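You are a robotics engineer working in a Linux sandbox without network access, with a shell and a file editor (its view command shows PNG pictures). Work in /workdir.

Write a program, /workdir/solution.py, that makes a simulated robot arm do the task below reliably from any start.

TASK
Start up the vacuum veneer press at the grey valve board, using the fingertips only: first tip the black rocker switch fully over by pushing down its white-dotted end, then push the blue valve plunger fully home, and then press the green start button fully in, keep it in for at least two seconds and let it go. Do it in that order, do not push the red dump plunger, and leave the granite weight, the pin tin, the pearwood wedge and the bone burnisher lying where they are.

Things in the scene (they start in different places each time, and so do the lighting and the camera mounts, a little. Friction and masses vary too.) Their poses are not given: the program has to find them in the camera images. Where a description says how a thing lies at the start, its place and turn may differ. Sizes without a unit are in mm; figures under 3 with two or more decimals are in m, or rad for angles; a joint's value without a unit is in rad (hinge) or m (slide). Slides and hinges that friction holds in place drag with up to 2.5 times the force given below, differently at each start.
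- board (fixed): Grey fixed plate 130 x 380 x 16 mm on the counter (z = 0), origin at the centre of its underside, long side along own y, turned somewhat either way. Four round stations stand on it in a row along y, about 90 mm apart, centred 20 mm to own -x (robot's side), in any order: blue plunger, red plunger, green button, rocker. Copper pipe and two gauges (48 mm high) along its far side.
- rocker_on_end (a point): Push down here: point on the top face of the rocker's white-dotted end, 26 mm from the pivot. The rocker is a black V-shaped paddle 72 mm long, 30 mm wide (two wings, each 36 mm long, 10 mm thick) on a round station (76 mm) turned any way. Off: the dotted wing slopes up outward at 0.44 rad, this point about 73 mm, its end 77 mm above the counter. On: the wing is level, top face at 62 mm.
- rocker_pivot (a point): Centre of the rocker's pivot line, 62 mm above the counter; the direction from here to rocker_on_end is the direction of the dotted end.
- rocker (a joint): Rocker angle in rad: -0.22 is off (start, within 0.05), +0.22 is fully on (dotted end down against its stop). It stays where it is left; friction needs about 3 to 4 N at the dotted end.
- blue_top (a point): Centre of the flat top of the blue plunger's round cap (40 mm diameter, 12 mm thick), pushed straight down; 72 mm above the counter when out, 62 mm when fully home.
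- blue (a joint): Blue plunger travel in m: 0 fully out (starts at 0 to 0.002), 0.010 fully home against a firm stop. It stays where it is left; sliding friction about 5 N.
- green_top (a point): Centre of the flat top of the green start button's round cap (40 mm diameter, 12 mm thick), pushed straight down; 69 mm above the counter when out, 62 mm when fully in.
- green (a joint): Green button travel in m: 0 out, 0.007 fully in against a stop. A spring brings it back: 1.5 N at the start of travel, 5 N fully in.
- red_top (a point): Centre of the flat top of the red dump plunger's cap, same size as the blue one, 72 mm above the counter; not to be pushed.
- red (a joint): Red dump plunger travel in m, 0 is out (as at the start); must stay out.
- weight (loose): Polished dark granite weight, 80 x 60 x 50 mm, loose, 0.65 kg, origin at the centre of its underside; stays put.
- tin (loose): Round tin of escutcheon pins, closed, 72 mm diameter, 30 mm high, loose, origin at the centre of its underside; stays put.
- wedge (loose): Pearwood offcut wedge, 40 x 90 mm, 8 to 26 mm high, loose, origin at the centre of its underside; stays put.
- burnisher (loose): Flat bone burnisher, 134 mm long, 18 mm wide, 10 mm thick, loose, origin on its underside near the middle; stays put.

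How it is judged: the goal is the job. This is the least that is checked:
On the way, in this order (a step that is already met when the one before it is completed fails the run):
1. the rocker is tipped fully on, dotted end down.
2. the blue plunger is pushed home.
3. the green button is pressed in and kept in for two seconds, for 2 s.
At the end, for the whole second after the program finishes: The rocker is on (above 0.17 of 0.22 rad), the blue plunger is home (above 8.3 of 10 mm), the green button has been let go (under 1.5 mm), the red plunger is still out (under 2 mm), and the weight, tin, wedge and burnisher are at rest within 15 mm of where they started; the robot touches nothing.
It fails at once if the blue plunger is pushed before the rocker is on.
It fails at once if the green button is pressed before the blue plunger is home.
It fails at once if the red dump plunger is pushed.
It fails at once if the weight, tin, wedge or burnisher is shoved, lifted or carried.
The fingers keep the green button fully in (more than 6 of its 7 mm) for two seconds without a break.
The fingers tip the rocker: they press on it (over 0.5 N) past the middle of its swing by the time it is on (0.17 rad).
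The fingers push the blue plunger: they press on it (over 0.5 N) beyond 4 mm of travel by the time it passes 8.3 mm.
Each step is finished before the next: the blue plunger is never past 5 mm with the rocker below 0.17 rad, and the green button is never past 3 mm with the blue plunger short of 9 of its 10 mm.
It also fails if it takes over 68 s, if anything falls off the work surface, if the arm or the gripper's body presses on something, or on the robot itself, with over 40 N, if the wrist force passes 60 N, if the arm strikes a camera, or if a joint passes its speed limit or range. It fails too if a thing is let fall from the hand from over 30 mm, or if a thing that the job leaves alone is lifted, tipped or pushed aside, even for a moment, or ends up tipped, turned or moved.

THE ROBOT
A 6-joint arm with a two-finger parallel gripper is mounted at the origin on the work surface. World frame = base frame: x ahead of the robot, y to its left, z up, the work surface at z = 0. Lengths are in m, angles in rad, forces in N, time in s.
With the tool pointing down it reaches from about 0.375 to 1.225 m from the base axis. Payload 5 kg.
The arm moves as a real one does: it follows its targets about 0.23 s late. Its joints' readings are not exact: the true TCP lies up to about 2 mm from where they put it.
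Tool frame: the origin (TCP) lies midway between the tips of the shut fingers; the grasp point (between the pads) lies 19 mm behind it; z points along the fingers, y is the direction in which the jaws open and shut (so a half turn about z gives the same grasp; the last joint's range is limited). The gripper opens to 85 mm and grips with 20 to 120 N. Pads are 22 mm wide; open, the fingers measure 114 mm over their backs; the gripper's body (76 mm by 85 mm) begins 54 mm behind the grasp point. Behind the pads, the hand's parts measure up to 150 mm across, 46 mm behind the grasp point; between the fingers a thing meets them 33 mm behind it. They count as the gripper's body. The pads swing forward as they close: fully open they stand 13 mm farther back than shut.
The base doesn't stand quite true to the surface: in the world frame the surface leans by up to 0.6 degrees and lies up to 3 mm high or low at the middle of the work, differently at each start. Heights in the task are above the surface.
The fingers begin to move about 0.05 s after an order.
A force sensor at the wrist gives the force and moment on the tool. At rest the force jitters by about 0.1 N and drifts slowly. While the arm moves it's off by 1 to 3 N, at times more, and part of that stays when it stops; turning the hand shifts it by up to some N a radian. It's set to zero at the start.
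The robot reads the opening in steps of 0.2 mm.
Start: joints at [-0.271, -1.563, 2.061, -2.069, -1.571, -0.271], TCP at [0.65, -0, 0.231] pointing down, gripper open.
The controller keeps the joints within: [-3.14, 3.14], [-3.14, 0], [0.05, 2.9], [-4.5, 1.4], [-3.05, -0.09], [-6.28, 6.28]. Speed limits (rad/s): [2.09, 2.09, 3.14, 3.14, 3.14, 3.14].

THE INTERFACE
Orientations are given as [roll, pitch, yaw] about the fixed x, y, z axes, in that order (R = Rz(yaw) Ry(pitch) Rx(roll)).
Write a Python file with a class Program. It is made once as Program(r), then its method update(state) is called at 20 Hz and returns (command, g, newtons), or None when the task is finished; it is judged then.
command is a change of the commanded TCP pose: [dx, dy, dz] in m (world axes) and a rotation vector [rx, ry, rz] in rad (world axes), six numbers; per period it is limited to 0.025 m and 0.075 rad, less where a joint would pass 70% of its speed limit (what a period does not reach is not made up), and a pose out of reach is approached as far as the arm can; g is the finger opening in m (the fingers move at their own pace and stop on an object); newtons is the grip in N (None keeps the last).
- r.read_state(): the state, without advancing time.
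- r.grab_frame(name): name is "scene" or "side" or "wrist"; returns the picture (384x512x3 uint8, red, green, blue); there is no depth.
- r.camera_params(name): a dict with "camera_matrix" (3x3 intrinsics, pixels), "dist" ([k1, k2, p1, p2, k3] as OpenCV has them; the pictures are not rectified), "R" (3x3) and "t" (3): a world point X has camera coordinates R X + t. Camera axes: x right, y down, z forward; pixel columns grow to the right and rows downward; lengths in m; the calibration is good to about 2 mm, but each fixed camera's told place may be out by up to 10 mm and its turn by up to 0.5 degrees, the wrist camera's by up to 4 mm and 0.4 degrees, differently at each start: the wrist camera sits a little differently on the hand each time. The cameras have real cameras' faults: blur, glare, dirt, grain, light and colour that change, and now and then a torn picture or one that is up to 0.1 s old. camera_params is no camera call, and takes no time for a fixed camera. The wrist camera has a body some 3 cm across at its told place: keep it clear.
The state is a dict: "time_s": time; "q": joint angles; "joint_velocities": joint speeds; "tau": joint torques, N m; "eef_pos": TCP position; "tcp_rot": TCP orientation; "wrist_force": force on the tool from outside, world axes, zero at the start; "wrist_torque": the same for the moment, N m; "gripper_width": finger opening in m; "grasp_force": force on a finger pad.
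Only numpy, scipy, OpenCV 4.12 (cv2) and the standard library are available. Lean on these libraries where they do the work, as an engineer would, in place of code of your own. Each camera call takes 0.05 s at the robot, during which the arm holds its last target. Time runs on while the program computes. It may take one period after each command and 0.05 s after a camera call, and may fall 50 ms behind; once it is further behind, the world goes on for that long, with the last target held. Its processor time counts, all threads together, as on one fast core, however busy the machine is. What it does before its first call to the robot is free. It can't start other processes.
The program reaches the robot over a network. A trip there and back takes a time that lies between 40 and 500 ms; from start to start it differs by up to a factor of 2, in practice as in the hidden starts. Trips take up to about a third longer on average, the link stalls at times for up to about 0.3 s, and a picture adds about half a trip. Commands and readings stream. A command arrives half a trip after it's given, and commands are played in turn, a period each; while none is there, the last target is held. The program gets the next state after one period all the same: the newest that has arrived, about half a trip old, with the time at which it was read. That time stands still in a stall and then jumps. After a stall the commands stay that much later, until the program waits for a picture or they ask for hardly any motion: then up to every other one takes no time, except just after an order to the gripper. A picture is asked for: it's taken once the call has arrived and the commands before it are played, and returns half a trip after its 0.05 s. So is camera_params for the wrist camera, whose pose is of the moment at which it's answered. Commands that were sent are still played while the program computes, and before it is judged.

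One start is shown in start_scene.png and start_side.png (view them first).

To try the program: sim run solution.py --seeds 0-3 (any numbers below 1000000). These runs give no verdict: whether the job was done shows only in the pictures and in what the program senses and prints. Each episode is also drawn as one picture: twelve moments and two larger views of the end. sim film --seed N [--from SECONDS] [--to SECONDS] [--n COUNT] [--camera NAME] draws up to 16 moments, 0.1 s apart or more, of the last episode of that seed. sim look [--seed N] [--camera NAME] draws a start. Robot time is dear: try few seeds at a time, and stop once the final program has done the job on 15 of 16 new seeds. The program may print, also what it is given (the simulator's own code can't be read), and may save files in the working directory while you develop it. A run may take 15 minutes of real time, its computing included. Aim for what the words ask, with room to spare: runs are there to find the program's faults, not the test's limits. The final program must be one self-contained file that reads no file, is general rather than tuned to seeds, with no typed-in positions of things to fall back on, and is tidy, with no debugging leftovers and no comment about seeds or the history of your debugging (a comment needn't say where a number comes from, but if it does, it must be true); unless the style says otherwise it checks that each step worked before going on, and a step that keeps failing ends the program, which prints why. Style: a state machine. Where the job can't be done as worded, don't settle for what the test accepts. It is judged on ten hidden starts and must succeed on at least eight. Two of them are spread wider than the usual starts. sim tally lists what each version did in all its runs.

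View /workdir/start_scene.png

View /workdir/start_side.png

```bash
cd /workdir; ls -la; sim --help; sim run --help; sim look --help; nproc
```

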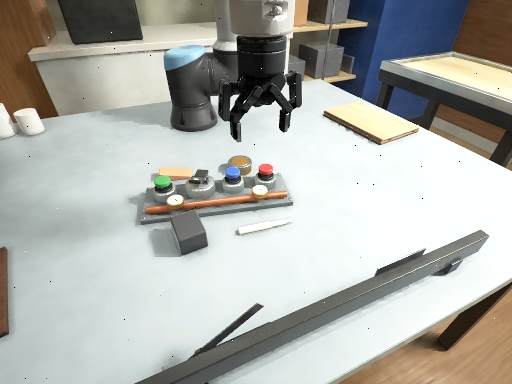

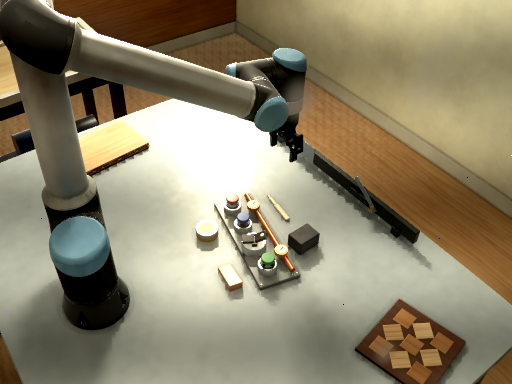

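```text
total 488
drwxr-xr-x  3 agent agent   4096 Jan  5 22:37 .
drwxr-xr-x 23 root  root    4096 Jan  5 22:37 ..
drwxr-xr-x  2 agent agent   4096 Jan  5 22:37 pics
-rw-r--r--  1 agent agent 244073 Jan  1  1970 start_scene.png
-rw-r--r--  1 agent agent 241107 Jan  1  1970 start_side.png
usage: sim [-h] {run,look,film,tally} ...

positional arguments:
  {run,look,film,tally}

options:
  -h, --help            show this help message and exit
usage: sim run [-h] [--seeds SEEDS] [--film] program

positional arguments:
  program

options:
  -h, --help     show this help message and exit
  --seeds SEEDS
  --film
usage: sim look [-h] [--seed SEED] [--camera CAMERA]

options:
  -h, --help       show this help message and exit
  --seed SEED
  --camera CAMERA
4
```

```bash
cd /workdir; sim look --seed 0 --camera wrist; sim look --seed 1 --camera wrist; sim look --seed 2;  ls pics; python3 -c "import cv2,scipy,numpy;print(cv2.__version__,scipy.__version__,numpy.__version__)"; python3 -c "import matplotlib"
```

```text
picture: /workdir/pics/look_1.png
picture: /workdir/pics/look_2.png
picture: /workdir/pics/look_3.png
look_1.png
look_2.png
look_3.png
4.12.0 1.16.1 2.3.5
Traceback (most recent call last):
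  File "<string>", line 1, in <module>
    import matplotlib
ModuleNotFoundError: No module named 'matplotlib'
```

View /workdir/pics/look_1.png

View /workdir/pics/look_2.png

View /workdir/pics/look_3.png

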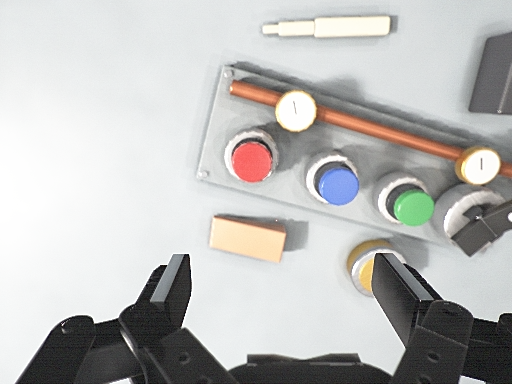

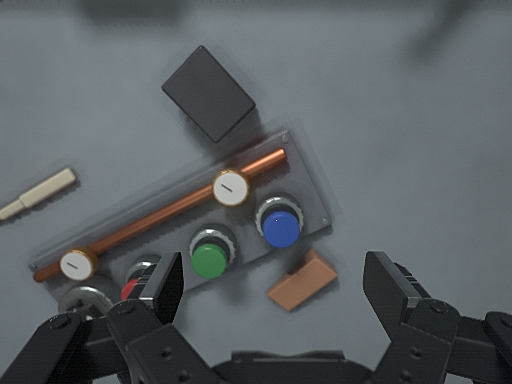

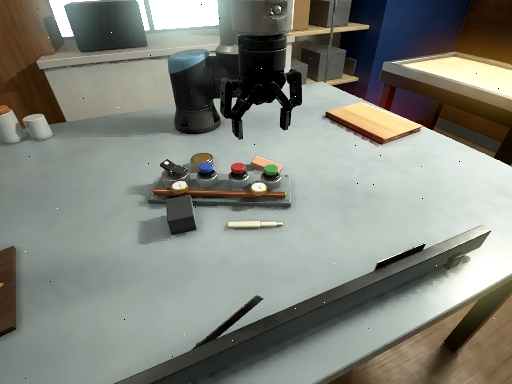

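```bash
cd /workdir; mkdir -p data; cat > probe.py <<'E'
import numpy as np, cv2, pickle, time
np.set_printoptions(precision=4,suppress=True)
class Program:
    def __init__(s,r):
        s.r=r; s.g=s.run(); s.d=[]
    def snap(s,n):
        t=s.r.read_state()['time_s']
        im=s.r.grab_frame(n); p=s.r.camera_params(n); st=s.r.read_state()
        s.d.append((n,im,p,st)); print(n,t,st['time_s'],st['eef_pos'],-np.array(p['R']).T@p['t'])
    def run(s):
        print(s.st)
        for n in ('scene','side','wrist'):
            s.snap(n); print(s.d[-1][2])
        for i in range(20):
            yield [-0.003,0,0.007,0,0,0]
            if i%2: print(s.st['time_s'],s.st['eef_pos'],s.st['wrist_force'],s.st['gripper_width'])
        for i in range(24):
            yield [0]*6
            if i%2: print(s.st['time_s'],s.st['eef_pos'],s.st['wrist_force'],s.st['gripper_width'])
        s.snap('wrist')
        pickle.dump(s.d,open('data/p_%d.pkl'%(s.d[0][1].sum()%100000),'wb'))
    def update(s,st):
        s.st=st
        c=next(s.g,None)
        return None if c is None else (c,0.0,40)
E
sim run probe.py --seeds 0-1; ls data
```

```text
seed 0: ran (4.57 s)
  peaks (forces smoothed over 0.04 s; joint_speed as a share of its limit): {'wrist_N': 0.92, 'joint_speed': 0.1}
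  printed:
    {'time_s': 0.0, 'q': array([-0.271 , -1.5633,  2.0613, -2.0688, -1.5708, -0.2711]), 'joint_velocities': array([ 0.0013, -0.0007, -0.0014, -0.0021, -0.0005, -0.0001]), 'tau': array([ -0.2722, -42.2299, -41.4469,  -4.1292,  -0.0119,   0.0058]), 'eef_pos': array([ 0.65  , -0.    ,  0.2313]), 'tcp_rot': array([ 3.1416, -0.0001,  0.    ]), 'wrist_force': array([0., 0., 0.]), 'wrist_torque': array([-0.    , -0.0006,  0.0003]), 'grasp_force': 0.0, 'gripper_width': 0.085426}
    scene 0.0 0.1667 [ 0.65   -0.      0.2313] [ 1.059  -0.203   0.4856]
    {'camera_matrix': array([[271.4  ,   0.   , 253.124],
           [  0.   , 270.664, 185.908],
           [  0.   ,   0.   ,   1.   ]]), 'dist': array([ 0.057, -0.05 ,  0.   ,  0.   ,  0.   ]), 'R': array([[ 0.4105,  0.9118,  0.0107],
           [ 0.5514, -0.2388, -0.7994],
           [-0.7263,  0.334 , -0.6008]]), 't': array([-0.2548, -0.2442,  1.1286])}
    side 0.1667 0.3833 [0.65   0.     0.2313] [-0.2076 -0.9706  1.2323]
    {'camera_matrix': array([[541.28,   0.  , 250.3 ],
           [  0.  , 541.28, 196.78],
           [  0.  ,   0.  ,   1.  ]]), 'dist': array([-0.1741,  0.    ,  0.    ,  0.    ,  0.    ]), 'R': array([[ 0.7861, -0.6181, -0.001 ],
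           [-0.4205, -0.5336, -0.7337],
           [ 0.453 ,  0.5772, -0.6794]]), 't': array([-0.4355,  0.299 ,  1.4915])}
    wrist 0.3833 0.7 [ 0.65   -0.      0.2313] [0.7269 0.0116 0.3735]
    {'camera_matrix': array([[312.512,   0.   , 253.628],
           [  0.   , 312.072, 191.756],
           [  0.   ,   0.   ,   1.   ]]), 'dist': array([-0.0545,  0.0637,  0.0004,  0.0006, -0.0215]), 'R': array([[ 0.0008, -1.    ,  0.0004],
           [-0.9543, -0.0006,  0.2988],
           [-0.2988, -0.0006, -0.9543]]), 't': array([0.0109, 0.5821, 0.5736])}
    0.7917 [ 0.65   -0.      0.2313] [ 0.0235  0.0903 -0.0364] 0.085426
    0.9 [ 0.6499 -0.      0.2315] [ 0.1983 -0.1178 -0.787 ] 0.083006
    1.0 [0.6482 0.     0.2351] [ 0.5382  0.2374 -1.4409] 0.069696
    1.1 [ 0.6446 -0.      0.2436] [ 0.2023 -0.0049 -0.8347] 0.055418
    1.2 [ 0.6398 -0.0001  0.2553] [ 0.8601  0.9382 -0.7003] 0.040172
    1.3 [ 0.6344 -0.0001  0.2682] [-1.104  -0.1638 -0.4293] 0.0242
    1.4 [ 0.6287 -0.0001  0.2818] [ 0.0466  1.3633 -0.7592] 0.00847
    1.5 [ 0.6228 -0.0001  0.2956] [ 0.3295  0.9161 -0.2287] 0.0
    1.6 [ 0.6169 -0.0001  0.3096] [0.0437 0.9848 0.216 ] 0.0
    1.7 [ 0.6109 -0.0001  0.3235] [-0.047   0.1736 -0.253 ] 0.0
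    1.8 [ 0.6049 -0.0001  0.3375] [-0.649   0.6317 -0.4093] 0.0
    1.9 [ 0.599  -0.0002  0.3514] [ 0.178  -0.0869  0.4147] 0.0
    2.0 [ 0.5947 -0.0001  0.3618] [-0.1813 -0.0399  0.8636] 0.0
    2.1 [ 0.5922 -0.0001  0.3672] [-0.3796  0.1233  0.5563] 0.0
    2.2 [ 0.591  -0.      0.3695] [-0.512   0.0157  0.0001] 0.0
    2.3 [ 0.5905 -0.      0.3706] [-0.2551  0.4229 -0.013 ] 0.0
    2.3917 [ 0.5903 -0.      0.371 ] [-0.123   0.0515 -0.4688] 0.0
    2.5 [ 0.5901 -0.      0.3712] [-0.1968  0.1342 -0.1803] 0.0
    2.6 [ 0.59   -0.      0.3713] [-0.102   0.1484 -0.2158] 0.0
    2.7 [0.59   0.     0.3714] [-0.0331  0.259  -0.3541] 0.0
    2.8 [ 0.59   -0.      0.3713] [ 0.0622  0.1419 -0.3311] 0.0
    2.8833 [0.59   0.     0.3713] [-0.0797  0.1053 -0.305 ] 0.0
    wrist 2.8833 3.2167 [ 0.59   -0.      0.3713] [0.6669 0.0116 0.5135]
seed 1: ran (4.68 s)
  peaks (forces smoothed over 0.04 s; joint_speed as a share of its limit): {'wrist_N': 0.88, 'joint_speed': 0.1}
  printed:
    {'time_s': 0.0, 'q': array([-0.271 , -1.5633,  2.0612, -2.0688, -1.5708, -0.271 ]), 'joint_velocities': array([-0.0005,  0.0005, -0.0024,  0.0001,  0.0031,  0.0021]), 'tau': array([ -0.1347, -41.7895, -41.5771,  -4.1396,   0.0208,   0.0137]), 'eef_pos': array([ 0.65  , -0.    ,  0.2313]), 'tcp_rot': array([ 3.1416, -0.0001, -0.    ]), 'wrist_force': array([0., 0., 0.]), 'wrist_torque': array([0.0064, 0.0043, 0.0024]), 'grasp_force': 0.0, 'gripper_width': 0.085426}
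    scene 0.0 0.1583 [0.65   0.     0.2314] [ 1.067  -0.2203  0.4379]
    {'camera_matrix': array([[271.4  ,   0.   , 253.124],
           [  0.   , 270.664, 185.908],
           [  0.   ,   0.   ,   1.   ]]), 'dist': array([ 0.057, -0.05 ,  0.   ,  0.   ,  0.   ]), 'R': array([[ 0.4496,  0.8932,  0.0059],
           [ 0.4986, -0.2455, -0.8314],
           [-0.7411,  0.3767, -0.5557]]), 't': array([-0.2855, -0.222 ,  1.1171])}
    side 0.1583 0.4 [ 0.65   -0.      0.2314] [-0.1978 -0.9491  1.2567]
    {'camera_matrix': array([[541.28,   0.  , 250.3 ],
           [  0.  , 541.28, 196.78],
           [  0.  ,   0.  ,   1.  ]]), 'dist': array([-0.1741,  0.    ,  0.    ,  0.    ,  0.    ]), 'R': array([[ 0.7685, -0.6393, -0.0266],
           [-0.4582, -0.5207, -0.7203],
           [ 0.4467,  0.5658, -0.6931]]), 't': array([-0.4214,  0.3204,  1.4963])}
    wrist 0.4 0.75 [ 0.65   -0.      0.2313] [0.7269 0.0116 0.3735]
    {'camera_matrix': array([[312.512,   0.   , 253.628],
           [  0.   , 312.072, 191.756],
           [  0.   ,   0.   ,   1.   ]]), 'dist': array([-0.0545,  0.0637,  0.0004,  0.0006, -0.0215]), 'R': array([[ 0.0008, -1.    ,  0.0004],
           [-0.9543, -0.0006,  0.2988],
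           [-0.2988, -0.0006, -0.9543]]), 't': array([0.0109, 0.5821, 0.5736])}
    0.8333 [0.65   0.     0.2314] [-0.008   0.0517  0.0478] 0.085426
    0.9333 [ 0.6499 -0.      0.2314] [ 0.1156  0.1087 -0.9095] 0.083006
    1.05 [ 0.6479 -0.      0.2358] [-0.2868 -0.1745 -0.1503] 0.067518
    1.1417 [ 0.6445 -0.      0.2438] [-0.5847  0.1437 -1.428 ] 0.054208
    1.2417 [ 0.6398 -0.0001  0.2554] [-0.1841  0.0209 -0.4134] 0.03872
    1.3417 [ 0.6344 -0.0001  0.2683] [0.7415 0.0793 0.5559] 0.02299
    1.4417 [ 0.6287 -0.0001  0.2818] [ 1.7692  0.8177 -0.982 ] 0.00726
    1.5417 [ 0.6228 -0.0001  0.2957] [-0.0692  0.3388  0.1899] 0.0
    1.6417 [ 0.6169 -0.0001  0.3096] [-0.8437  1.5886 -0.5528] 0.0
    1.7417 [ 0.6111 -0.0001  0.323 ] [-0.7974  0.4524 -0.7919] 0.0
    1.8417 [ 0.6053 -0.0002  0.3366] [0.1839 0.4526 1.6595] 0.0
    1.9417 [ 0.5994 -0.0001  0.3503] [ 1.2808  1.2678 -0.2051] 0.0
    2.0417 [ 0.5949 -0.0001  0.3612] [-0.5261  0.3794  0.9704] 0.0
    2.1417 [ 0.5923 -0.0001  0.3669] [-0.0853  0.9452  0.1402] 0.0
    2.2417 [ 0.5911 -0.      0.3694] [ 0.5679  0.298  -0.1446] 0.0
    2.3417 [ 0.5905 -0.      0.3705] [-0.1122  0.2627  0.0038] 0.0
    2.45 [ 0.5902 -0.      0.371 ] [ 0.0532  0.0884 -0.0838] 0.0
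    2.525 [ 0.5901 -0.      0.3712] [ 0.071   0.2735 -0.1687] 0.0
    2.6417 [ 0.5901 -0.      0.3712] [ 0.1195  0.2928 -0.0943] 0.0
    2.7417 [ 0.59   -0.      0.3713] [ 0.0277  0.0523 -0.2419] 0.0
    2.8417 [ 0.59   -0.      0.3713] [ 0.0199  0.2546 -0.1948] 0.0
    2.9417 [ 0.59   -0.      0.3713] [-0.0966  0.2013 -0.1803] 0.0
    wrist 2.9417 3.325 [ 0.59   -0.0001  0.3714] [0.6669 0.0116 0.5135]
seed 0 drawn, picture: /workdir/pics/film_2_0.png
seed 1 drawn, picture: /workdir/pics/film_2_1.png
2 run
p_34989.pkl
p_3699.pkl
```

```bash
cd /workdir; python3 -c "
import pickle,glob,cv2,numpy as np
o=[cv2.resize(pickle.load(open(f,'rb'))[-1][1][:,:,::-1],None,fx=2,fy=2,interpolation=cv2.INTER_CUBIC) for f in glob.glob('data/p_*')]
cv2.imwrite('pics/a.png',np.vstack(o))"
```

View /workdir/pics/a.png

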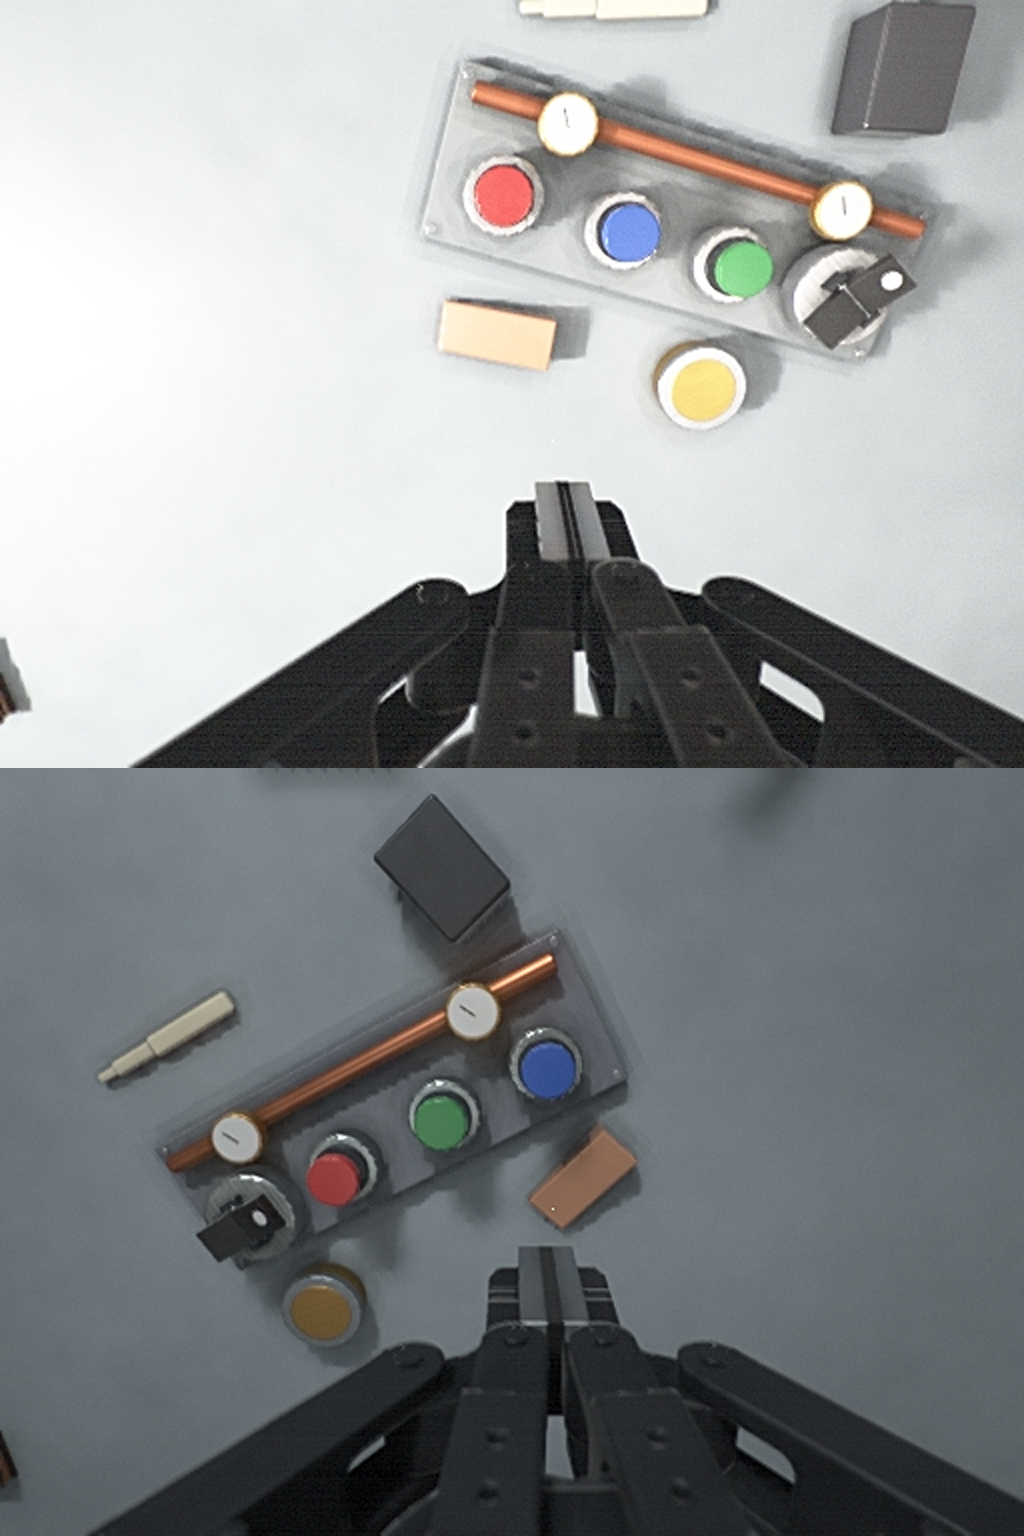

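```bash
cd /workdir; for s in $(seq 2 21); do f=$(sim look --seed $s --camera wrist | cut -d' ' -f2); cp $f data/w_$s.png; done; python3 -c "
import cv2,numpy as np
o=[cv2.resize(cv2.imread('data/w_%d.png'%s),(400,300),interpolation=cv2.INTER_AREA) for s in range(2,22)]
cv2.imwrite('pics/a.png',np.vstack([np.hstack(o[i:i+4]) for i in range(0,20,4)]))"
```

View /workdir/pics/a.png

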